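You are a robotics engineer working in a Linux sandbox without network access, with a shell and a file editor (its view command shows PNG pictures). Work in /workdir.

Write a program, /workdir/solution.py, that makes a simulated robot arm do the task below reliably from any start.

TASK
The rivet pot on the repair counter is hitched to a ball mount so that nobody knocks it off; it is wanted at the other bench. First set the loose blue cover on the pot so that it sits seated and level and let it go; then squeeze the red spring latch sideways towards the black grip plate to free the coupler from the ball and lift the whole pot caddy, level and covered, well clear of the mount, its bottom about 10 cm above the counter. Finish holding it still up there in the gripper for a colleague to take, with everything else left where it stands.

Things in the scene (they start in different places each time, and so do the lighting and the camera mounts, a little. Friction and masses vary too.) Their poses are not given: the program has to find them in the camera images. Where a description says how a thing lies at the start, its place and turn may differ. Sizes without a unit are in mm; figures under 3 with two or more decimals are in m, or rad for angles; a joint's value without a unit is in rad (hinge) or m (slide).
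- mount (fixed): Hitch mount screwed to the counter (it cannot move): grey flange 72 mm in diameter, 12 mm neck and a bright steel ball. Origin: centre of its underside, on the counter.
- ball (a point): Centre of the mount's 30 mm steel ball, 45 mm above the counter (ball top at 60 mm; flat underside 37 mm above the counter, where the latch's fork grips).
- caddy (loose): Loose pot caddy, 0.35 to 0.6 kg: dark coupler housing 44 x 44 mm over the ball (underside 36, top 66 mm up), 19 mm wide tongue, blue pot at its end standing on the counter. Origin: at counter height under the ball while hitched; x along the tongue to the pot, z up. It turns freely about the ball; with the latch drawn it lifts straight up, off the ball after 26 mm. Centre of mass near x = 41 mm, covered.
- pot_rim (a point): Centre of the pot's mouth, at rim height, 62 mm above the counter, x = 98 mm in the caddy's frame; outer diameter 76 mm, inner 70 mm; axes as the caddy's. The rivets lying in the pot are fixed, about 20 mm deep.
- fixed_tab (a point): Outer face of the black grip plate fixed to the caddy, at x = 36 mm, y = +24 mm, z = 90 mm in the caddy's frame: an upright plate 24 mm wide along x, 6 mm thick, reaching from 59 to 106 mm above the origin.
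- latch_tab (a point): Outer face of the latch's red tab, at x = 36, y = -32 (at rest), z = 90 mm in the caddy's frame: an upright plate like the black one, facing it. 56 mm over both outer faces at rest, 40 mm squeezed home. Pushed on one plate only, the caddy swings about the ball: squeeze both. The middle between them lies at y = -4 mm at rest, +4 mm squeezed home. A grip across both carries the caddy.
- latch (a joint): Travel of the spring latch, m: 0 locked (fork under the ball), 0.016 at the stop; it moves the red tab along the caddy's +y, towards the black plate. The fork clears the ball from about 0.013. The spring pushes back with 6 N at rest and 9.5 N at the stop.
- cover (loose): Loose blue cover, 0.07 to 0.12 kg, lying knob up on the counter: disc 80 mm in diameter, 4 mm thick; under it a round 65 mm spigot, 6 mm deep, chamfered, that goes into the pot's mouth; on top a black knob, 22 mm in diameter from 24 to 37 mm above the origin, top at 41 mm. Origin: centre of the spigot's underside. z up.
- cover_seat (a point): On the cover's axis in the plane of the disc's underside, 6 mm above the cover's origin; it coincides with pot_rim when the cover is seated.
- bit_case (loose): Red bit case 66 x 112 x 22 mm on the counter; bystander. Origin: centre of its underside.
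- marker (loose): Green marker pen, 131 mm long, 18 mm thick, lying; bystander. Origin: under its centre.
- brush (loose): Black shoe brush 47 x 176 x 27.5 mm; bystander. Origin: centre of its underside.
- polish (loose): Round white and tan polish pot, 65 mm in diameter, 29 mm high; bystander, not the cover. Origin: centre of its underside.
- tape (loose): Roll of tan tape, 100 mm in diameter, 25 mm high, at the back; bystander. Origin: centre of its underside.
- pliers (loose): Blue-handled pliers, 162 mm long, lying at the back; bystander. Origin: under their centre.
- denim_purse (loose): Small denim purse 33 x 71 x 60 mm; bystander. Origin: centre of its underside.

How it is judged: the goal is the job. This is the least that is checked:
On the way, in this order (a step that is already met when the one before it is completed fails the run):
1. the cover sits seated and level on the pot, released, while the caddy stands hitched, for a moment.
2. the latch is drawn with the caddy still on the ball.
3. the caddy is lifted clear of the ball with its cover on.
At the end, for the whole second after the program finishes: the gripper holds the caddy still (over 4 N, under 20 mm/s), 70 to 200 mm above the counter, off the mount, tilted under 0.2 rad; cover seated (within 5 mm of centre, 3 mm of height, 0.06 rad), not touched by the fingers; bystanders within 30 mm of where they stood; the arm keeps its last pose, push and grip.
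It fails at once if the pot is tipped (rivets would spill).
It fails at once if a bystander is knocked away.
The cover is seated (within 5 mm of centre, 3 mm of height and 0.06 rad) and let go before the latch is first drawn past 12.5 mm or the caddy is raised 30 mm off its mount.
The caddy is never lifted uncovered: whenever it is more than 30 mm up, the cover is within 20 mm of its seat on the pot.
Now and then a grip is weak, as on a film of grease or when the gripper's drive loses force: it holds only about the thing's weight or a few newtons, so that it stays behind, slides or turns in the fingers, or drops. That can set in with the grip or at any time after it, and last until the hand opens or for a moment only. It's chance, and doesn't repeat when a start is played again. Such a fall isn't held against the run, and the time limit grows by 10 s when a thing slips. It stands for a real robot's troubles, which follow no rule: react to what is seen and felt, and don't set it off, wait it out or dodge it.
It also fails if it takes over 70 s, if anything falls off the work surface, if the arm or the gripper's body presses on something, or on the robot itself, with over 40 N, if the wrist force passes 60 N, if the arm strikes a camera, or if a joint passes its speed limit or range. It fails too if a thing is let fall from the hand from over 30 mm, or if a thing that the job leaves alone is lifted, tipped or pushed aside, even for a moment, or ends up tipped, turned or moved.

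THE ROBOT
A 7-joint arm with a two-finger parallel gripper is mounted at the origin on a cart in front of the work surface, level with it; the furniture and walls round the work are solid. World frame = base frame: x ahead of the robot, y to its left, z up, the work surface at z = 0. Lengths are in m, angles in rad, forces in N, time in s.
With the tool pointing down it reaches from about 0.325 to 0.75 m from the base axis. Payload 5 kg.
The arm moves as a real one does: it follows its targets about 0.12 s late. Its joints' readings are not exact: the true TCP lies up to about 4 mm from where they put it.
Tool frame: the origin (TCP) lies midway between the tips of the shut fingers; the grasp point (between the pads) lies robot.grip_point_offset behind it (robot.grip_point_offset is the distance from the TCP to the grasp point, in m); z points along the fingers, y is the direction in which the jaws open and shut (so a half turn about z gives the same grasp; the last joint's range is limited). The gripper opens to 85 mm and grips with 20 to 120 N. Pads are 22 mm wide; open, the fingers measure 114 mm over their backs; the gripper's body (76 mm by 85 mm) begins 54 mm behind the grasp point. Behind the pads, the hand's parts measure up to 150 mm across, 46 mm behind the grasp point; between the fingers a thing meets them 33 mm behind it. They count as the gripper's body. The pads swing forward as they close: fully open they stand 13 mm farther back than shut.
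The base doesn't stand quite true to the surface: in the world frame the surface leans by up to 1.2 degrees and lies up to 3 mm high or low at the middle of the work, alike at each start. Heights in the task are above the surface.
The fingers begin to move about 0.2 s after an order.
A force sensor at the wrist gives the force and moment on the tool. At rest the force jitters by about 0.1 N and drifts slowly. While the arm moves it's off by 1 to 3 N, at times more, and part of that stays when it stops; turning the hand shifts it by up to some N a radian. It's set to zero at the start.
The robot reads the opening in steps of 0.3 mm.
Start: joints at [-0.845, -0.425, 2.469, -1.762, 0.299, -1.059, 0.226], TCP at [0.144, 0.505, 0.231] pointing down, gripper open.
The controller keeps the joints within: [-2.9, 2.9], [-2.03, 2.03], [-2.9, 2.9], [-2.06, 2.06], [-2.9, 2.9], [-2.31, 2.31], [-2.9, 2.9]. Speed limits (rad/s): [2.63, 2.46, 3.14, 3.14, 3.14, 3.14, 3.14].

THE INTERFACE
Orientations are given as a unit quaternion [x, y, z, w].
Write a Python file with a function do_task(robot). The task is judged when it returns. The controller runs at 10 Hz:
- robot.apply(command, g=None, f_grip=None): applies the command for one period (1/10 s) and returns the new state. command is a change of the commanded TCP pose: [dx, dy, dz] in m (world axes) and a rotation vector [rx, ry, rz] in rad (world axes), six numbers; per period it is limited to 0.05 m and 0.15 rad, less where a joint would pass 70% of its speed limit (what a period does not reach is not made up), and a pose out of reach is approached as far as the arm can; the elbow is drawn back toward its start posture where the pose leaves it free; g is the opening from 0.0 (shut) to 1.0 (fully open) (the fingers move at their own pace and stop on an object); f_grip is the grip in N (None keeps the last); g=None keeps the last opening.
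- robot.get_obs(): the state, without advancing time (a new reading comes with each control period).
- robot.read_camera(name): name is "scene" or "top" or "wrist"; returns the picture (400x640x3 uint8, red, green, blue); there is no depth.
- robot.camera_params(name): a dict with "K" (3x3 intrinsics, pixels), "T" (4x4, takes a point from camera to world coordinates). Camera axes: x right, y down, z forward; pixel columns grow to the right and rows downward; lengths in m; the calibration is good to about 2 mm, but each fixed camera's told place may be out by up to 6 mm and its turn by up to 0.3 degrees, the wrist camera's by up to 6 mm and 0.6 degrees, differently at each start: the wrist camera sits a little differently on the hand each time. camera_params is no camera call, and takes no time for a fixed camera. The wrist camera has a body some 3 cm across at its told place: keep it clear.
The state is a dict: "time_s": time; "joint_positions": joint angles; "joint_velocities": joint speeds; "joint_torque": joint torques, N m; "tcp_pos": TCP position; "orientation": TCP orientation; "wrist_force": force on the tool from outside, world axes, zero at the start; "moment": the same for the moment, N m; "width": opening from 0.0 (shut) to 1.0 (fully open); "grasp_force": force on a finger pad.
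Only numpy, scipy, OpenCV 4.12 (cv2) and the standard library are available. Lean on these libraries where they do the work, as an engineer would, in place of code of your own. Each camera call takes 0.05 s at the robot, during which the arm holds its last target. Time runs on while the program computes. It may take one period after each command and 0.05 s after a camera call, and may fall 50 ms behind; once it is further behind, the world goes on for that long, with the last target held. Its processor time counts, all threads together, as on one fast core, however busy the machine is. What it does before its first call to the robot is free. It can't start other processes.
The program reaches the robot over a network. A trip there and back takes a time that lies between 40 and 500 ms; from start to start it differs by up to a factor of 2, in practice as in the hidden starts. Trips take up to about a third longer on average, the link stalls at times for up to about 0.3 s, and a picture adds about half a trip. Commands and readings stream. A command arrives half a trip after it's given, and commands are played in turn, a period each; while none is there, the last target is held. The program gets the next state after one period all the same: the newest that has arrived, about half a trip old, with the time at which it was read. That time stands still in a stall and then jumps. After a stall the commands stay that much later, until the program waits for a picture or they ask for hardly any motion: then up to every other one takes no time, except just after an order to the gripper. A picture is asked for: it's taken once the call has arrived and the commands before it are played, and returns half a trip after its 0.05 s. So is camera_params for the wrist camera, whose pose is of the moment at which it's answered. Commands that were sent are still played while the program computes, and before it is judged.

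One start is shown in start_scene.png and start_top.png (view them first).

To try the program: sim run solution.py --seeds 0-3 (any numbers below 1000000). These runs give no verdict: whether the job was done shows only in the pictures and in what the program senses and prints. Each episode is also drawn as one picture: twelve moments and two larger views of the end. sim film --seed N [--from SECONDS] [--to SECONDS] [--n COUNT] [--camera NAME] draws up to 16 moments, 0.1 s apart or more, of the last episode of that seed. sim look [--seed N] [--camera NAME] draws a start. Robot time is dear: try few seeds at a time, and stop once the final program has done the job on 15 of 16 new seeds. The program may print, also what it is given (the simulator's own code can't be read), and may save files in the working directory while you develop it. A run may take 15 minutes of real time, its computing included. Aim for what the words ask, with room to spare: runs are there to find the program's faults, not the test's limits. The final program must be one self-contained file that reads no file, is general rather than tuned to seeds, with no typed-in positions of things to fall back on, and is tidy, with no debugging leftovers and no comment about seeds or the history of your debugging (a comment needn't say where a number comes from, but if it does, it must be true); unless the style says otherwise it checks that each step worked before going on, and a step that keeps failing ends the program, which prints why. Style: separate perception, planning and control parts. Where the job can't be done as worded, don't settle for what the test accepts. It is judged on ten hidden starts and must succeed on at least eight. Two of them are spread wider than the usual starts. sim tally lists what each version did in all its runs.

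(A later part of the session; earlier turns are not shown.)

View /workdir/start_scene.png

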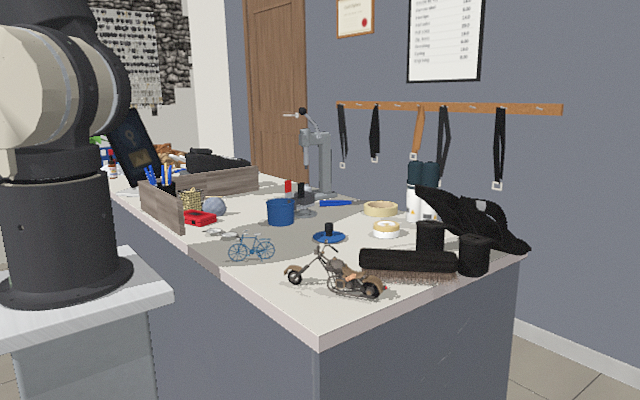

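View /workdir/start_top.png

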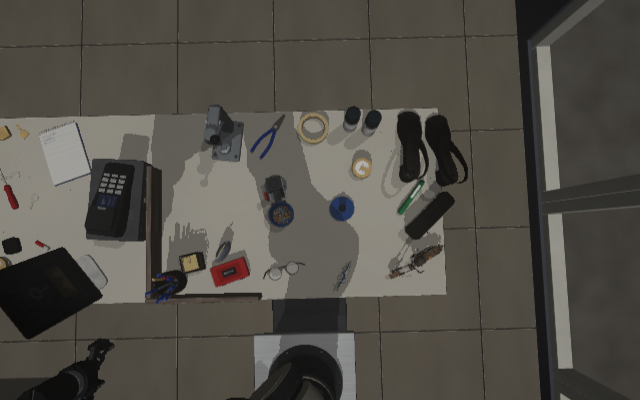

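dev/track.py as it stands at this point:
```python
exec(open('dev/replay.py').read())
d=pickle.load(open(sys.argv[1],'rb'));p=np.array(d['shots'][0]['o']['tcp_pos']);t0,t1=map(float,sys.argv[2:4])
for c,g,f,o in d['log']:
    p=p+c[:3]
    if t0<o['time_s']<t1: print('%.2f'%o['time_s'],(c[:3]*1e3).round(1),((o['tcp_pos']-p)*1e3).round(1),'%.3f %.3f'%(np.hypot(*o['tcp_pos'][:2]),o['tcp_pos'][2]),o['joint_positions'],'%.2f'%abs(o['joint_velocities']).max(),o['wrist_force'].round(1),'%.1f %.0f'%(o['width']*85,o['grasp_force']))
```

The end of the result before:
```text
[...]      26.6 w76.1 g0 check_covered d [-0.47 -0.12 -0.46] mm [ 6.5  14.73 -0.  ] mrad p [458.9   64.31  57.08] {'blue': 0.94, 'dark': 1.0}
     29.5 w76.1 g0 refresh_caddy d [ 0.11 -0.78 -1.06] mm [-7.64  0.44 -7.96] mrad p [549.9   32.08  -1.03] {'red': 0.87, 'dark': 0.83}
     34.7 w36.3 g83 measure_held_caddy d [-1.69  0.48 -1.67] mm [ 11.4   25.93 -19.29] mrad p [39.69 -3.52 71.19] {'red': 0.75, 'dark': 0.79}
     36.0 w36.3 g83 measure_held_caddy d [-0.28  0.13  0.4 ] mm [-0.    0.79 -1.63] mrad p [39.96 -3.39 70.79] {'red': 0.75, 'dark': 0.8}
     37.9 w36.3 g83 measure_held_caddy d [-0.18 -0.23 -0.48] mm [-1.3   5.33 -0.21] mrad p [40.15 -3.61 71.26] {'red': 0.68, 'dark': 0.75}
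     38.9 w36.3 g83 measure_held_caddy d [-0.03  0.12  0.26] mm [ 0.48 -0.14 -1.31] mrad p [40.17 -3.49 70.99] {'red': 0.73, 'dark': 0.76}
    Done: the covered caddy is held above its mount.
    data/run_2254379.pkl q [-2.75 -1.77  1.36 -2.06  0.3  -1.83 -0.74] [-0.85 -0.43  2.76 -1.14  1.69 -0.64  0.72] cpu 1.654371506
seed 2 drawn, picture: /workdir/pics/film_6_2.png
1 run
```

View /workdir/pics/film_6_2.png

```bash
cd /workdir; python3 dev/track.py data/run_2254379.pkl 11 13;echo; python3 dev/track.py data/run_2254379.pkl 16.5 21.3; echo; python3 dev/track.py data/run_2254379.pkl 29.5 38
```

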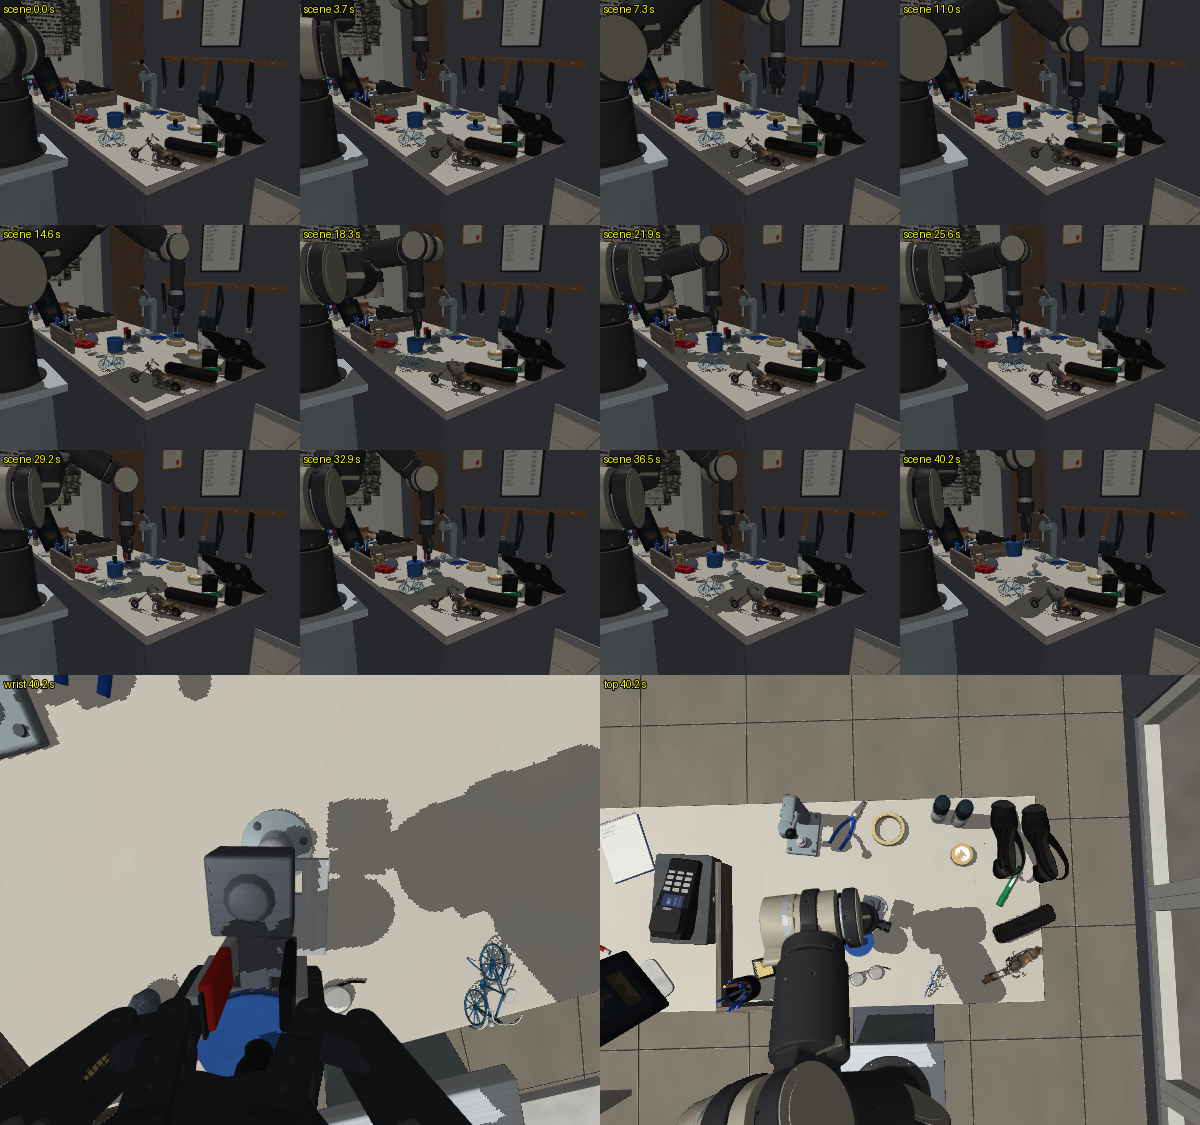

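```text
11.03 [-0.  -0.  -4.2] [-0.8 -0.3  6. ] 0.680 0.024 [-2.7  -1.1   2.65 -1.21  0.53 -0.96  0.67] 0.09 [-4.1 -0.1  0.1] 50.0 0
11.12 [-0. -0. -2.] [-0.9 -0.3  3.2] 0.680 0.019 [-2.7  -1.11  2.66 -1.21  0.53 -0.95  0.67] 0.07 [-4.2 -0.   0.3] 50.0 0
11.23 [-0.  -0.  -0.3] [-0.7 -0.2  0.6] 0.680 0.016 [-2.71 -1.11  2.66 -1.21  0.53 -0.95  0.67] 0.03 [-3.9 -0.4 -0. ] 50.0 0
11.33 [0. 0. 0.] [-0.3 -0.1  0. ] 0.681 0.016 [-2.71 -1.11  2.66 -1.21  0.53 -0.95  0.68] 0.02 [-4.1 -0.4 -0.1] 50.0 0
11.43 [0. 0. 0.] [ 0.  -0.   0.2] 0.681 0.016 [-2.71 -1.11  2.66 -1.21  0.53 -0.95  0.68] 0.02 [-3.7 -0.1  0.3] 50.0 0
11.53 [0. 0. 0.] [0.2 0.2 0.5] 0.681 0.016 [-2.71 -1.11  2.66 -1.21  0.52 -0.95  0.68] 0.02 [-3.7 -0.4 -0.2] 43.0 0
11.63 [0. 0. 0.] [0.3 0.2 0.6] 0.681 0.016 [-2.71 -1.11  2.67 -1.21  0.52 -0.95  0.68] 0.02 [-3.9 -0.3 -0.1] 28.3 0
11.72 [0. 0. 0.] [0.3 0.2 0.4] 0.681 0.016 [-2.71 -1.11  2.67 -1.21  0.52 -0.94  0.68] 0.02 [-3.8 -0.3  0.2] 24.2 0
11.83 [0. 0. 0.] [0.1 0.1 0.2] 0.681 0.016 [-2.71 -1.11  2.67 -1.21  0.52 -0.94  0.68] 0.01 [-3.3 -0.4  0.6] 22.0 0
11.93 [0. 0. 0.] [0.1 0.1 0.2] 0.681 0.016 [-2.71 -1.11  2.67 -1.21  0.52 -0.94  0.68] 0.01 [-4.8  1.5  7.3] 20.7 19
12.03 [0.  0.  0.3] [0.1 0.1 0. ] 0.681 0.016 [-2.71 -1.11  2.67 -1.21  0.52 -0.94  0.68] 0.01 [-4.  -0.4  1.5] 20.7 20
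12.13 [0.  0.  1.4] [ 0.1  0.1 -1.4] 0.681 0.016 [-2.71 -1.11  2.67 -1.21  0.51 -0.94  0.68] 0.01 [-3.5 -0.2 -0.5] 20.7 20
12.23 [0.  0.  2.7] [ 0.2 -0.  -3.6] 0.681 0.017 [-2.71 -1.11  2.67 -1.22  0.51 -0.94  0.69] 0.02 [-3.  -0.8 -0.9] 20.7 20
12.33 [0.  0.  3.6] [-0.1 -0.1 -5.4] 0.681 0.018 [-2.71 -1.1   2.67 -1.22  0.51 -0.95  0.69] 0.05 [-3.4 -0.3 -0.8] 20.7 20
12.43 [0.  0.  3.6] [-0.3  0.1 -5.9] 0.681 0.021 [-2.71 -1.1   2.67 -1.22  0.51 -0.95  0.69] 0.06 [-3.7 -0.  -1. ] 20.7 20
12.53 [0.  0.  2.7] [-0.1 -0.1 -4.8] 0.681 0.025 [-2.71 -1.09  2.67 -1.22  0.51 -0.96  0.69] 0.07 [-3.4 -1.1 -1.4] 20.7 20
12.63 [0.  0.  1.4] [ 0.2 -0.6 -2. ] 0.681 0.029 [-2.71 -1.08  2.67 -1.22  0.5  -0.96  0.69] 0.05 [-4.  -0.9 -0.3] 20.7 20
12.73 [0.  0.  0.3] [ 0.3 -0.4 -0. ] 0.681 0.032 [-2.71 -1.08  2.67 -1.22  0.5  -0.97  0.69] 0.02 [-3.2 -0.4 -0.6] 20.7 20
12.83 [0. 0. 0.] [ 0.2 -0.5  0.6] 0.681 0.032 [-2.71 -1.08  2.67 -1.22  0.5  -0.97  0.69] 0.01 [-3.8  0.  -0.6] 20.7 20
12.93 [0. 0. 0.] [ 0.  -0.5  0.5] 0.681 0.032 [-2.71 -1.08  2.67 -1.22  0.5  -0.97  0.69] 0.01 [-3.9 -0.5 -0.9] 20.7 20

16.55 [-1.4  0.6  0. ] [ -0.3 -10.5  -4.4] 0.420 0.092 [-2.12 -1.54  1.58 -2.06  1.52 -1.53 -0.67] 1.05 [-3.2 -1.7 -1.4] 20.7 20
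16.65 [-0.6  0.2  0. ] [ -2.3 -11.8  -5.6] 0.418 0.091 [-2.14 -1.61  1.53 -2.06  1.55 -1.61 -0.7 ] 0.60 [-3.1 -1.3 -1.1] 20.7 20
16.75 [-0.1  0.   0. ] [ -2.4 -10.   -4.8] 0.417 0.092 [-2.15 -1.63  1.5  -2.06  1.56 -1.65 -0.71] 0.26 [-3.9 -1.6 -0.4] 20.7 20
16.79 [0. 0. 0.] [-2.  -8.5 -4.1] 0.417 0.093 [-2.15 -1.63  1.5  -2.06  1.57 -1.66 -0.72] 0.16 [-3.7 -1.6 -1. ] 20.7 20
16.94 [0. 0. 0.] [ 0.3 -2.6 -0.9] 0.419 0.096 [-2.16 -1.62  1.49 -2.06  1.57 -1.67 -0.72] 0.10 [-3.2 -1.1 -0.2] 20.7 20
17.05 [0. 0. 0.] [ 1.4 -0.7  0.5] 0.420 0.097 [-2.16 -1.62  1.49 -2.06  1.57 -1.67 -0.72] 0.01 [-3.  -0.7 -0.8] 20.7 20
17.15 [0. 0. 0.] [ 1.3 -1.2  0.2] 0.420 0.097 [-2.16 -1.62  1.49 -2.06  1.57 -1.67 -0.72] 0.05 [-3.6 -0.9 -1.1] 20.7 20
17.25 [0. 0. 0.] [ 0.5 -2.4 -0.9] 0.419 0.096 [-2.16 -1.62  1.49 -2.06  1.57 -1.67 -0.72] 0.05 [-3.  -0.6 -1.1] 20.7 20
17.35 [0. 0. 0.] [-0.  -3.3 -1.6] 0.419 0.095 [-2.16 -1.63  1.49 -2.06  1.57 -1.67 -0.72] 0.02 [-3.3 -0.3 -1.1] 20.7 20
17.45 [0. 0. 0.] [-0.1 -3.4 -1.7] 0.419 0.095 [-2.16 -1.63  1.49 -2.06  1.57 -1.67 -0.72] 0.00 [-3.1 -0.9 -1.1] 20.7 20
17.55 [0. 0. 0.] [-0.1 -3.5 -1.7] 0.419 0.095 [-2.16 -1.63  1.49 -2.06  1.57 -1.67 -0.72] 0.00 [-3.1 -0.9 -0.9] 20.7 20
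17.64 [0. 0. 0.] [-0.1 -3.6 -1.7] 0.419 0.095 [-2.16 -1.63  1.49 -2.06  1.57 -1.67 -0.72] 0.00 [-3.2 -1.1 -0.8] 20.7 20
17.75 [0. 0. 0.] [-0.1 -3.8 -1.7] 0.419 0.095 [-2.16 -1.63  1.49 -2.06  1.57 -1.67 -0.72] 0.00 [-3.2 -1.  -1.1] 20.7 20
17.84 [0. 0. 0.] [-0.  -3.8 -1.7] 0.419 0.095 [-2.16 -1.63  1.49 -2.06  1.57 -1.67 -0.72] 0.00 [-3.1 -0.9 -0.8] 20.7 20
17.95 [0. 0. 0.] [-0.1 -3.8 -1.7] 0.419 0.095 [-2.16 -1.63  1.49 -2.06  1.57 -1.67 -0.72] 0.00 [-3.2 -1.  -0.9] 20.7 20
18.05 [0. 0. 0.] [-0.  -3.8 -1.7] 0.419 0.095 [-2.16 -1.63  1.49 -2.06  1.57 -1.67 -0.72] 0.00 [-3.1 -0.9 -0.9] 20.7 20
18.15 [0. 0. 0.] [-0.  -3.8 -1.7] 0.419 0.095 [-2.16 -1.63  1.49 -2.06  1.57 -1.67 -0.72] 0.00 [-3.2 -0.9 -1. ] 20.7 20
18.25 [0.  0.1 0.1] [-0.  -3.9 -1.7] 0.419 0.095 [-2.16 -1.63  1.49 -2.06  1.57 -1.67 -0.72] 0.00 [-3.1 -0.9 -0.8] 20.7 20
18.35 [0.  0.7 0.3] [-0.  -4.5 -2. ] 0.419 0.095 [-2.16 -1.63  1.49 -2.06  1.57 -1.68 -0.72] 0.02 [-2.8 -1.2 -0.9] 20.7 20
18.44 [0.  1.1 0.5] [ 0.2 -4.7 -2.1] 0.419 0.096 [-2.16 -1.63  1.49 -2.06  1.58 -1.68 -0.72] 0.11 [-3.  -0.7 -0.6] 20.7 20
18.55 [0.  1.1 0.5] [ 0.8 -3.6 -1.5] 0.420 0.097 [-2.16 -1.64  1.47 -2.06  1.58 -1.7  -0.72] 0.28 [-3.  -0.3 -1.8] 20.7 20
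18.65 [0.  0.7 0.3] [ 1.  -3.6 -1. ] 0.420 0.097 [-2.17 -1.67  1.44 -2.06  1.6  -1.73 -0.73] 0.37 [-3.  -0.8 -0.7] 20.7 20
18.75 [0.  0.1 0.1] [ 0.3 -4.9 -1.5] 0.419 0.097 [-2.18 -1.7   1.41 -2.06  1.61 -1.77 -0.74] 0.32 [-2.8 -0.4 -0.8] 20.7 20
18.84 [0. 0. 0.] [-0.6 -6.5 -2.5] 0.418 0.096 [-2.19 -1.72  1.39 -2.06  1.62 -1.79 -0.74] 0.19 [-2.5 -0.7 -1.2] 20.7 20
18.95 [0. 0. 0.] [-1.1 -6.7 -3.1] 0.418 0.095 [-2.19 -1.73  1.39 -2.06  1.62 -1.8  -0.74] 0.05 [-3.  -0.7 -1.2] 20.7 20
18.97 [0. 0. 0.] [-1.1 -6.4 -3. ] 0.418 0.095 [-2.19 -1.73  1.39 -2.06  1.62 -1.8  -0.74] 0.04 [-3.1 -0.6 -1.4] 20.7 20
19.15 [0. 0. 0.] [ 0.6 -2.9 -0.6] 0.419 0.098 [-2.19 -1.72  1.39 -2.06  1.62 -1.81 -0.74] 0.05 [-2.8 -1.1 -0.7] 20.7 20
19.25 [0. 0. 0.] [ 0.9 -2.3 -0.2] 0.420 0.098 [-2.19 -1.72  1.39 -2.06  1.62 -1.81 -0.74] 0.01 [-3.1 -1.  -0.8] 20.7 20
19.35 [0. 0. 0.] [ 0.6 -2.7 -0.6] 0.419 0.098 [-2.19 -1.72  1.39 -2.06  1.62 -1.81 -0.74] 0.03 [-3.2 -1.1 -1. ] 20.7 20
19.63 [ 0.1  0.3 -0. ] [-0.2 -4.  -1.6] 0.419 0.097 [-2.19 -1.72  1.39 -2.06  1.62 -1.81 -0.74] 0.00 [-3.2 -1.  -1. ] 20.7 20
19.73 [ 0.9  1.8 -0. ] [-1.1 -5.7 -1.6] 0.419 0.097 [-2.19 -1.72  1.39 -2.06  1.62 -1.81 -0.74] 0.01 [-3.3 -1.1 -0.9] 20.7 20
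19.83 [ 2.1  4.2 -0. ] [-3.  -9.1 -1.5] 0.419 0.097 [-2.19 -1.72  1.39 -2.06  1.63 -1.81 -0.74] 0.08 [-3.1 -1.6 -1. ] 20.7 20
19.93 [ 3.3  6.9 -0. ] [ -5.7 -13.3  -1.3] 0.419 0.097 [-2.19 -1.72  1.39 -2.06  1.63 -1.81 -0.73] 0.15 [-3.3 -1.2 -1.4] 20.7 20
20.03 [ 4.2  9.4 -0. ] [ -8.1 -17.3  -1.2] 0.421 0.097 [-2.17 -1.73  1.38 -2.06  1.63 -1.81 -0.71] 0.24 [-4.1 -1.5 -0. ] 20.7 20
20.12 [ 4.8 11.3 -0. ] [ -8.5 -20.7  -1.2] 0.425 0.097 [-2.16 -1.73  1.38 -2.04  1.63 -1.81 -0.68] 0.31 [-3.  -1.4 -1. ] 20.7 20
20.23 [ 4.9 12.3 -0. ] [ -8.3 -21.6  -1.3] 0.430 0.097 [-2.14 -1.73  1.38 -2.02  1.63 -1.82 -0.65] 0.37 [-1.7  0.3 -1.2] 20.7 20
20.33 [ 4.6 12.4 -0. ] [ -8.1 -22.1  -1.4] 0.435 0.097 [-2.12 -1.73  1.38 -2.01  1.64 -1.82 -0.61] 0.40 [-2.6 -2.3 -1. ] 20.7 20
20.43 [ 4.  11.4 -0. ] [ -7.4 -21.   -1.4] 0.440 0.097 [-2.1  -1.73  1.37 -1.99  1.64 -1.82 -0.57] 0.39 [-3.5 -0.8 -1.1] 20.7 20
20.53 [ 3.1  9.5 -0. ] [ -6.2 -18.5  -1.4] 0.445 0.097 [-2.07 -1.74  1.37 -1.97  1.65 -1.82 -0.53] 0.35 [-2.9 -0.6 -1.9] 20.7 20
20.63 [ 2.2  7.  -0. ] [ -5.  -14.8  -1.4] 0.449 0.097 [-2.06 -1.74  1.37 -1.96  1.65 -1.83 -0.5 ] 0.30 [-2.9  1.  -1.1] 20.7 20
20.73 [ 1.3  4.3 -0. ] [ -3.5 -10.7  -1.4] 0.453 0.097 [-2.04 -1.74  1.37 -1.94  1.65 -1.83 -0.47] 0.22 [-2.8  0.  -0.7] 20.7 20
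20.83 [ 0.6  1.9 -0. ] [-2.  -7.1 -1.4] 0.456 0.097 [-2.04 -1.74  1.36 -1.93  1.65 -1.83 -0.45] 0.14 [-3.7 -0.6 -0.8] 20.7 20
20.93 [ 0.1  0.3 -0. ] [-0.9 -4.8 -1.4] 0.457 0.097 [-2.03 -1.74  1.36 -1.93  1.65 -1.83 -0.44] 0.06 [-2.8 -0.9 -0.6] 20.7 20
21.03 [0. 0. 0.] [-0.4 -4.2 -1.4] 0.458 0.097 [-2.03 -1.74  1.36 -1.92  1.65 -1.83 -0.44] 0.02 [-3.  -0.6 -0.7] 20.7 20
21.13 [0. 0. 0.] [-0.3 -4.  -1.4] 0.458 0.097 [-2.03 -1.74  1.36 -1.92  1.65 -1.83 -0.44] 0.00 [-3.2 -0.9 -0.9] 20.7 20
21.23 [0. 0. 0.] [-0.2 -4.  -1.4] 0.458 0.097 [-2.03 -1.74  1.36 -1.92  1.65 -1.83 -0.44] 0.00 [-3.3 -0.6 -1. ] 20.7 20

29.64 [ 0.  0. -0.] [-0.  -2.5 -0.8] 0.519 0.068 [-2.04 -1.08  2.13 -1.81  1.13 -0.99 -0.08] 0.04 [-3.  -1.1  0.2] 76.1 0
29.74 [ 0.   0.1 -0.2] [ 0.3 -4.6 -0.9] 0.519 0.068 [-2.04 -1.07  2.14 -1.81  1.12 -0.98 -0.07] 0.11 [-3.5 -0.8  0.4] 76.1 0
29.84 [ 0.   0.2 -0.3] [-0.6 -4.9 -2.1] 0.518 0.067 [-2.04 -1.07  2.15 -1.81  1.11 -0.97 -0.06] 0.15 [-3.6 -1.3 -0.7] 76.1 0
29.94 [ 0.   0.2 -0.3] [-0.7 -4.1 -1.8] 0.518 0.066 [-2.04 -1.05  2.16 -1.81  1.1  -0.96 -0.05] 0.14 [-3.6 -1.7 -0.5] 76.1 0
30.04 [ 0.   0.1 -0.2] [-0.1 -3.5 -0.9] 0.519 0.067 [-2.05 -1.04  2.17 -1.81  1.09 -0.95 -0.04] 0.13 [-3.1 -1.5 -0. ] 76.1 0
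30.14 [ 0.  0. -0.] [ 0.2 -3.3 -0.6] 0.519 0.067 [-2.05 -1.03  2.19 -1.82  1.08 -0.94 -0.03] 0.11 [-3.2 -0.9  0.2] 76.1 0
30.24 [0. 0. 0.] [ 0.  -3.5 -1. ] 0.519 0.067 [-2.05 -1.02  2.2  -1.82  1.07 -0.93 -0.02] 0.11 [-3.1 -0.8  0.1] 76.1 0
30.33 [0. 0. 0.] [-0.1 -3.7 -1.4] 0.519 0.067 [-2.05 -1.01  2.21 -1.82  1.06 -0.92 -0.01] 0.11 [-3.3 -1.1  0.2] 76.1 0
30.44 [0. 0. 0.] [-0.3 -3.8 -1.7] 0.518 0.066 [-2.05 -1.01  2.22 -1.82  1.05 -0.91 -0.  ] 0.11 [-3.1 -1.1 -0.1] 69.1 0
30.54 [0. 0. 0.] [-0.3 -3.7 -1.6] 0.519 0.066 [-2.06 -1.    2.23 -1.82  1.04 -0.9   0.01] 0.10 [-3.2 -0.8 -0.3] 61.2 0
30.63 [-0.3 -0.8  0.3] [ 0.1 -2.9 -1.8] 0.519 0.067 [-2.06 -0.99  2.24 -1.82  1.03 -0.9   0.02] 0.10 [-3.4 -1.  -0. ] 58.3 0
30.63 [-0.3 -0.8  0.3] [ 0.4 -2.1 -2.1] 0.519 0.067 [-2.06 -0.99  2.24 -1.82  1.03 -0.9   0.02] 0.10 [-3.4 -1.  -0. ] 58.3 0
30.63 [-0.3 -0.8  0.3] [ 0.6 -1.4 -2.4] 0.519 0.067 [-2.06 -0.99  2.24 -1.82  1.03 -0.9   0.02] 0.10 [-3.4 -1.  -0. ] 58.3 0
30.94 [-0.3 -0.8  0.3] [ 0.8 -1.  -1.9] 0.518 0.067 [-2.06 -0.98  2.25 -1.83  1.02 -0.89  0.03] 0.01 [-3.1 -1.2 -4.4] 54.5 6
31.04 [-0.3 -0.8  0.3] [ 1.1 -1.3 -2.5] 0.518 0.067 [-2.06 -0.98  2.25 -1.83  1.01 -0.88  0.03] 0.07 [-2.5  2.6  9.2] 54.5 5
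31.14 [-0.3 -0.8  0.3] [ 1.1 -1.7 -3.1] 0.518 0.067 [-2.06 -0.97  2.26 -1.83  1.   -0.88  0.04] 0.12 [-2.7 -5.  17.3] 53.2 9
31.24 [-0.3 -0.8  0.2] [ 0.9 -1.4 -3. ] 0.518 0.067 [-2.07 -0.97  2.26 -1.83  0.99 -0.87  0.04] 0.10 [-2.1 -4.3  9.6] 51.6 8
31.34 [-0.3 -0.8  0.2] [ 0.7 -1.  -2.8] 0.517 0.068 [-2.07 -0.96  2.27 -1.83  0.99 -0.87  0.05] 0.08 [-2.9 -0.7 -4.7] 50.0 7
31.44 [-0.3 -0.8  0.2] [ 0.7 -0.7 -2.5] 0.517 0.068 [-2.07 -0.95  2.28 -1.83  0.98 -0.86  0.06] 0.09 [-2.3 -0.6 -4.8] 48.4 8
31.54 [-0.3 -0.8  0.2] [ 0.8 -0.8 -2.3] 0.516 0.068 [-2.07 -0.94  2.29 -1.84  0.97 -0.86  0.06] 0.08 [-3.2 -0.6 -5. ] 46.8 8
31.64 [0. 0. 0.] [ 0.6 -1.6 -2.1] 0.516 0.069 [-2.08 -0.94  2.29 -1.84  0.96 -0.85  0.07] 0.08 [-2.7 -0.6 -4.6] 45.2 8
31.74 [0. 0. 0.] [ 0.3 -2.3 -1.9] 0.516 0.069 [-2.08 -0.93  2.3  -1.84  0.95 -0.85  0.07] 0.07 [-2.5 -0.9 -4.9] 43.6 9
31.84 [0. 0. 0.] [ 0.  -3.1 -1.7] 0.515 0.069 [-2.08 -0.93  2.31 -1.84  0.95 -0.84  0.08] 0.07 [-2.9 -0.5 -5.2] 42.0 9
31.94 [0. 0. 0.] [-0.1 -3.6 -1.4] 0.515 0.069 [-2.08 -0.92  2.31 -1.84  0.94 -0.84  0.08] 0.06 [-3.1 -0.4 -5. ] 40.4 9
32.04 [0.  0.  0.1] [-0.1 -3.7 -1.4] 0.515 0.069 [-2.08 -0.92  2.32 -1.84  0.93 -0.83  0.09] 0.06 [-3.4 -0.9 -5.1] 40.1 10
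32.14 [0.  0.  0.5] [-0.1 -3.6 -2. ] 0.515 0.069 [-2.09 -0.91  2.32 -1.85  0.93 -0.83  0.09] 0.06 [-3.3 -0.9 -5.1] 40.1 10
32.24 [0.  0.  0.9] [-0.2 -3.6 -3. ] 0.515 0.069 [-2.09 -0.91  2.33 -1.85  0.92 -0.83  0.1 ] 0.06 [-3.3 -0.9 -5.2] 40.1 10
32.34 [0.  0.  0.9] [-0.2 -3.7 -3.9] 0.515 0.069 [-2.09 -0.9   2.33 -1.85  0.91 -0.82  0.11] 0.06 [-3.1 -0.7 -5. ] 40.1 10
32.44 [0.  0.  0.5] [-0.2 -3.7 -4.2] 0.515 0.069 [-2.09 -0.9   2.34 -1.85  0.91 -0.82  0.11] 0.07 [-3.4 -0.7 -5.3] 40.1 10
32.48 [0.  0.  0.1] [-0.2 -3.7 -4.1] 0.515 0.070 [-2.09 -0.9   2.34 -1.85  0.91 -0.82  0.11] 0.07 [-3.4 -0.9 -5.1] 40.1 10
32.64 [0. 0. 0.] [-0.1 -3.7 -2.8] 0.515 0.071 [-2.09 -0.89  2.35 -1.85  0.89 -0.82  0.12] 0.07 [-3.5 -0.9 -5.5] 40.1 10
32.74 [0. 0. 0.] [-0.1 -3.6 -1.9] 0.515 0.072 [-2.09 -0.88  2.35 -1.85  0.89 -0.81  0.13] 0.07 [-3.4 -1.1 -5. ] 40.1 10
32.84 [0. 0. 0.] [-0.  -3.4 -1.4] 0.515 0.072 [-2.09 -0.88  2.35 -1.85  0.88 -0.81  0.14] 0.06 [-3.5 -0.6 -5. ] 40.1 10
32.94 [0. 0. 0.] [-0.1 -3.5 -1.3] 0.515 0.072 [-2.09 -0.88  2.36 -1.85  0.88 -0.81  0.14] 0.06 [-3.3 -1.  -5.2] 40.1 10
33.04 [0. 0. 0.] [-0.2 -3.7 -1.5] 0.515 0.072 [-2.1  -0.87  2.36 -1.85  0.87 -0.81  0.15] 0.05 [-2.6 -0.6 -6.6] 38.2 40
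33.14 [0.  0.  0.2] [-0.2 -3.7 -1.7] 0.515 0.072 [-2.1  -0.87  2.37 -1.85  0.86 -0.8   0.15] 0.05 [-3.2 -1.1 -5.2] 36.3 83
33.24 [0. 0. 1.] [-0.2 -3.8 -2.7] 0.515 0.072 [-2.1  -0.87  2.37 -1.85  0.86 -0.8   0.16] 0.05 [-3.2 -1.1 -5.1] 36.3 83
33.34 [ 0.  -0.   1.9] [-0.2 -3.7 -4.5] 0.515 0.072 [-2.1  -0.87  2.38 -1.85  0.85 -0.8   0.16] 0.05 [-3.2 -0.8 -5. ] 36.3 83
33.44 [0.  0.  2.5] [-0.2 -3.6 -6.9] 0.515 0.072 [-2.1  -0.86  2.38 -1.85  0.85 -0.8   0.16] 0.05 [-3.2 -0.9 -5.1] 36.3 83
33.54 [-0.   0.   2.5] [-0.2 -3.7 -9. ] 0.515 0.073 [-2.1  -0.86  2.38 -1.85  0.84 -0.8   0.17] 0.06 [-3.6 -0.8 -5.1] 36.3 83
33.63 [ 0.  -0.   1.9] [ -0.2  -3.9 -10. ] 0.515 0.074 [-2.1  -0.86  2.38 -1.85  0.84 -0.79  0.17] 0.07 [-3.7 -0.6 -5.3] 36.3 83
33.74 [0. 0. 1.] [ 0.3 -4.5 -8.9] 0.516 0.076 [-2.1  -0.85  2.38 -1.85  0.83 -0.8   0.18] 0.08 [-3.2 -1.6 -5.4] 36.3 83
33.83 [0.  0.  0.2] [-0.  -4.2 -6.9] 0.515 0.078 [-2.1  -0.84  2.38 -1.85  0.82 -0.8   0.19] 0.08 [-4.1 -1.  -5.1] 36.3 83
33.94 [0. 0. 0.] [ 0.  -3.6 -4.1] 0.515 0.081 [-2.1  -0.84  2.38 -1.85  0.82 -0.8   0.19] 0.07 [-2.9 -1.7 -5.4] 36.3 83
34.04 [0. 0. 0.] [ 0.2 -3.3 -2.1] 0.516 0.083 [-2.1  -0.83  2.38 -1.85  0.81 -0.8   0.2 ] 0.06 [-3.  -0.8 -5. ] 36.3 83
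34.14 [0. 0. 0.] [ 0.3 -3.7 -1.1] 0.516 0.084 [-2.1  -0.83  2.38 -1.86  0.8  -0.8   0.2 ] 0.05 [-3.  -1.  -4.6] 36.3 83
34.24 [0. 0. 0.] [-0.5 -3.2 -1.2] 0.515 0.084 [-2.1  -0.82  2.39 -1.86  0.8  -0.8   0.21] 0.05 [-2.8 -1.1 -5.1] 36.3 83
34.34 [0. 0. 0.] [-0.6 -3.  -1.6] 0.515 0.083 [-2.1  -0.82  2.39 -1.86  0.8  -0.8   0.21] 0.04 [-3.2 -0.8 -5. ] 36.3 83
34.79 [0.  0.  0.3] [-0.2 -3.4 -1.6] 0.515 0.083 [-2.1  -0.81  2.41 -1.86  0.78 -0.79  0.23] 0.02 [-3.1 -1.  -5. ] 36.3 83
34.89 [0.  0.  1.7] [-0.1 -3.8 -3.2] 0.515 0.083 [-2.1  -0.81  2.41 -1.86  0.78 -0.79  0.23] 0.04 [-3.3 -1.2 -5. ] 36.3 83
34.99 [0.  0.  3.5] [-0.2 -4.1 -6.1] 0.515 0.084 [-2.1  -0.81  2.41 -1.86  0.77 -0.79  0.23] 0.06 [-3.9 -0.3 -5.4] 36.3 83
35.09 [0.  0.  4.9] [-0.3 -4.4 -8.7] 0.515 0.086 [-2.1  -0.8   2.41 -1.86  0.77 -0.8   0.24] 0.08 [-3.3 -1.1 -5.8] 36.3 83
35.19 [0.  0.  5.4] [-0.6 -4.6 -9.6] 0.515 0.091 [-2.1  -0.79  2.4  -1.86  0.76 -0.8   0.25] 0.10 [-3.1 -0.9 -5.4] 36.3 83
35.28 [0.  0.  4.9] [-0.6 -4.5 -9.3] 0.515 0.096 [-2.09 -0.78  2.39 -1.86  0.75 -0.81  0.25] 0.11 [-3.1 -2.  -4.7] 36.3 83
35.38 [0.  0.  3.5] [-0.2 -3.6 -7.3] 0.515 0.101 [-2.09 -0.77  2.39 -1.86  0.74 -0.82  0.26] 0.10 [-3.9  0.3 -3.8] 36.3 83
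35.49 [0.  0.  1.7] [ 0.1 -3.  -4.3] 0.516 0.106 [-2.08 -0.76  2.38 -1.86  0.73 -0.83  0.27] 0.08 [-3.1 -0.5 -5.2] 36.3 83
35.59 [0.  0.  0.3] [ 0.  -3.  -2.2] 0.516 0.109 [-2.08 -0.76  2.38 -1.85  0.72 -0.83  0.27] 0.06 [-3.5 -0.9 -4.9] 36.3 83
35.69 [0. 0. 0.] [ 0.2 -3.6 -1.2] 0.516 0.109 [-2.08 -0.75  2.38 -1.85  0.71 -0.83  0.28] 0.04 [-2.9 -1.3 -5.3] 36.3 83
35.79 [0. 0. 0.] [-0.2 -3.3 -1.3] 0.515 0.109 [-2.08 -0.75  2.38 -1.85  0.71 -0.83  0.28] 0.04 [-2.7 -0.9 -4.7] 36.3 83
35.89 [0. 0. 0.] [-0.5 -3.1 -1.7] 0.515 0.109 [-2.08 -0.75  2.39 -1.85  0.71 -0.83  0.29] 0.04 [-3.  -0.8 -5.2] 36.3 83
36.11 [-0.   0.   0.3] [-0.  -3.4 -1.5] 0.515 0.109 [-2.08 -0.75  2.39 -1.86  0.7  -0.83  0.29] 0.01 [-3.4 -0.4 -5.3] 36.3 83
36.20 [-0.   0.   1.5] [ 0.  -3.8 -2.9] 0.515 0.110 [-2.08 -0.75  2.39 -1.86  0.7  -0.83  0.29] 0.04 [-3.1 -0.8 -5.2] 36.3 83
36.31 [-0.   0.   3.5] [-0.  -4.2 -5.9] 0.515 0.110 [-2.08 -0.74  2.4  -1.86  0.7  -0.83  0.3 ] 0.05 [-3.5 -0.3 -5.4] 36.3 83
36.41 [-0.1  0.1  5.6] [-0.  -4.6 -9.3] 0.515 0.112 [-2.08 -0.74  2.39 -1.86  0.69 -0.83  0.3 ] 0.08 [-3.3 -1.5 -6.5] 36.3 83
36.50 [-0.1  0.1  7.4] [ -0.2  -4.7 -12.5] 0.515 0.116 [-2.08 -0.73  2.39 -1.86  0.68 -0.84  0.31] 0.11 [-3.8 -1.3 -6. ] 36.3 83
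36.61 [-0.1  0.1  8.6] [ -0.2  -4.6 -13.6] 0.515 0.124 [-2.07 -0.72  2.38 -1.86  0.67 -0.85  0.32] 0.15 [-2.9 -1.1 -5.3] 36.3 83
36.71 [-0.1  0.1  9. ] [ -0.5  -4.2 -14.4] 0.514 0.132 [-2.05 -0.7   2.36 -1.86  0.65 -0.86  0.33] 0.16 [-3.1 -0.9 -5.5] 36.3 83
36.80 [-0.1  0.1  8.6] [ -0.2  -3.6 -14.8] 0.515 0.140 [-2.04 -0.69  2.35 -1.85  0.64 -0.88  0.34] 0.17 [-2.9 -0.1 -5.7] 36.3 83
36.91 [-0.1  0.1  7.4] [  0.1  -3.2 -12.5] 0.515 0.150 [-2.03 -0.67  2.33 -1.85  0.62 -0.9   0.35] 0.16 [-3.4 -1.5 -5.3] 36.3 83
37.01 [-0.1  0.1  5.6] [  0.1  -3.1 -10.1] 0.515 0.158 [-2.01 -0.65  2.31 -1.85  0.61 -0.91  0.37] 0.14 [-3.  -0.3 -4.9] 36.3 83
37.11 [-0.   0.   3.5] [ 0.1 -3.  -7.3] 0.515 0.164 [-2.   -0.64  2.3  -1.85  0.6  -0.92  0.37] 0.11 [-1.8 -1.2 -5. ] 36.3 83
37.21 [-0.   0.   1.5] [ 0.  -3.1 -4.5] 0.515 0.168 [-2.   -0.63  2.3  -1.85  0.59 -0.93  0.38] 0.09 [-3.7 -1.3 -5.7] 36.3 83
37.30 [-0.   0.   0.3] [-0.1 -3.3 -2.6] 0.515 0.171 [-2.   -0.63  2.3  -1.84  0.58 -0.93  0.39] 0.06 [-3.1 -1.2 -4.8] 36.3 83
37.41 [0. 0. 0.] [ 0.1 -3.9 -1.5] 0.515 0.172 [-2.   -0.62  2.3  -1.84  0.57 -0.94  0.39] 0.04 [-3.3 -0.8 -4.9] 36.3 83
37.51 [0. 0. 0.] [-0.1 -3.6 -1.5] 0.514 0.172 [-2.   -0.62  2.3  -1.84  0.57 -0.94  0.4 ] 0.04 [-3.1 -0.8 -5.1] 36.3 83
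37.59 [0. 0. 0.] [-0.4 -3.2 -1.6] 0.514 0.172 [-2.   -0.62  2.3  -1.84  0.57 -0.94  0.4 ] 0.04 [-3.3 -1.1 -4.9] 36.3 83
```

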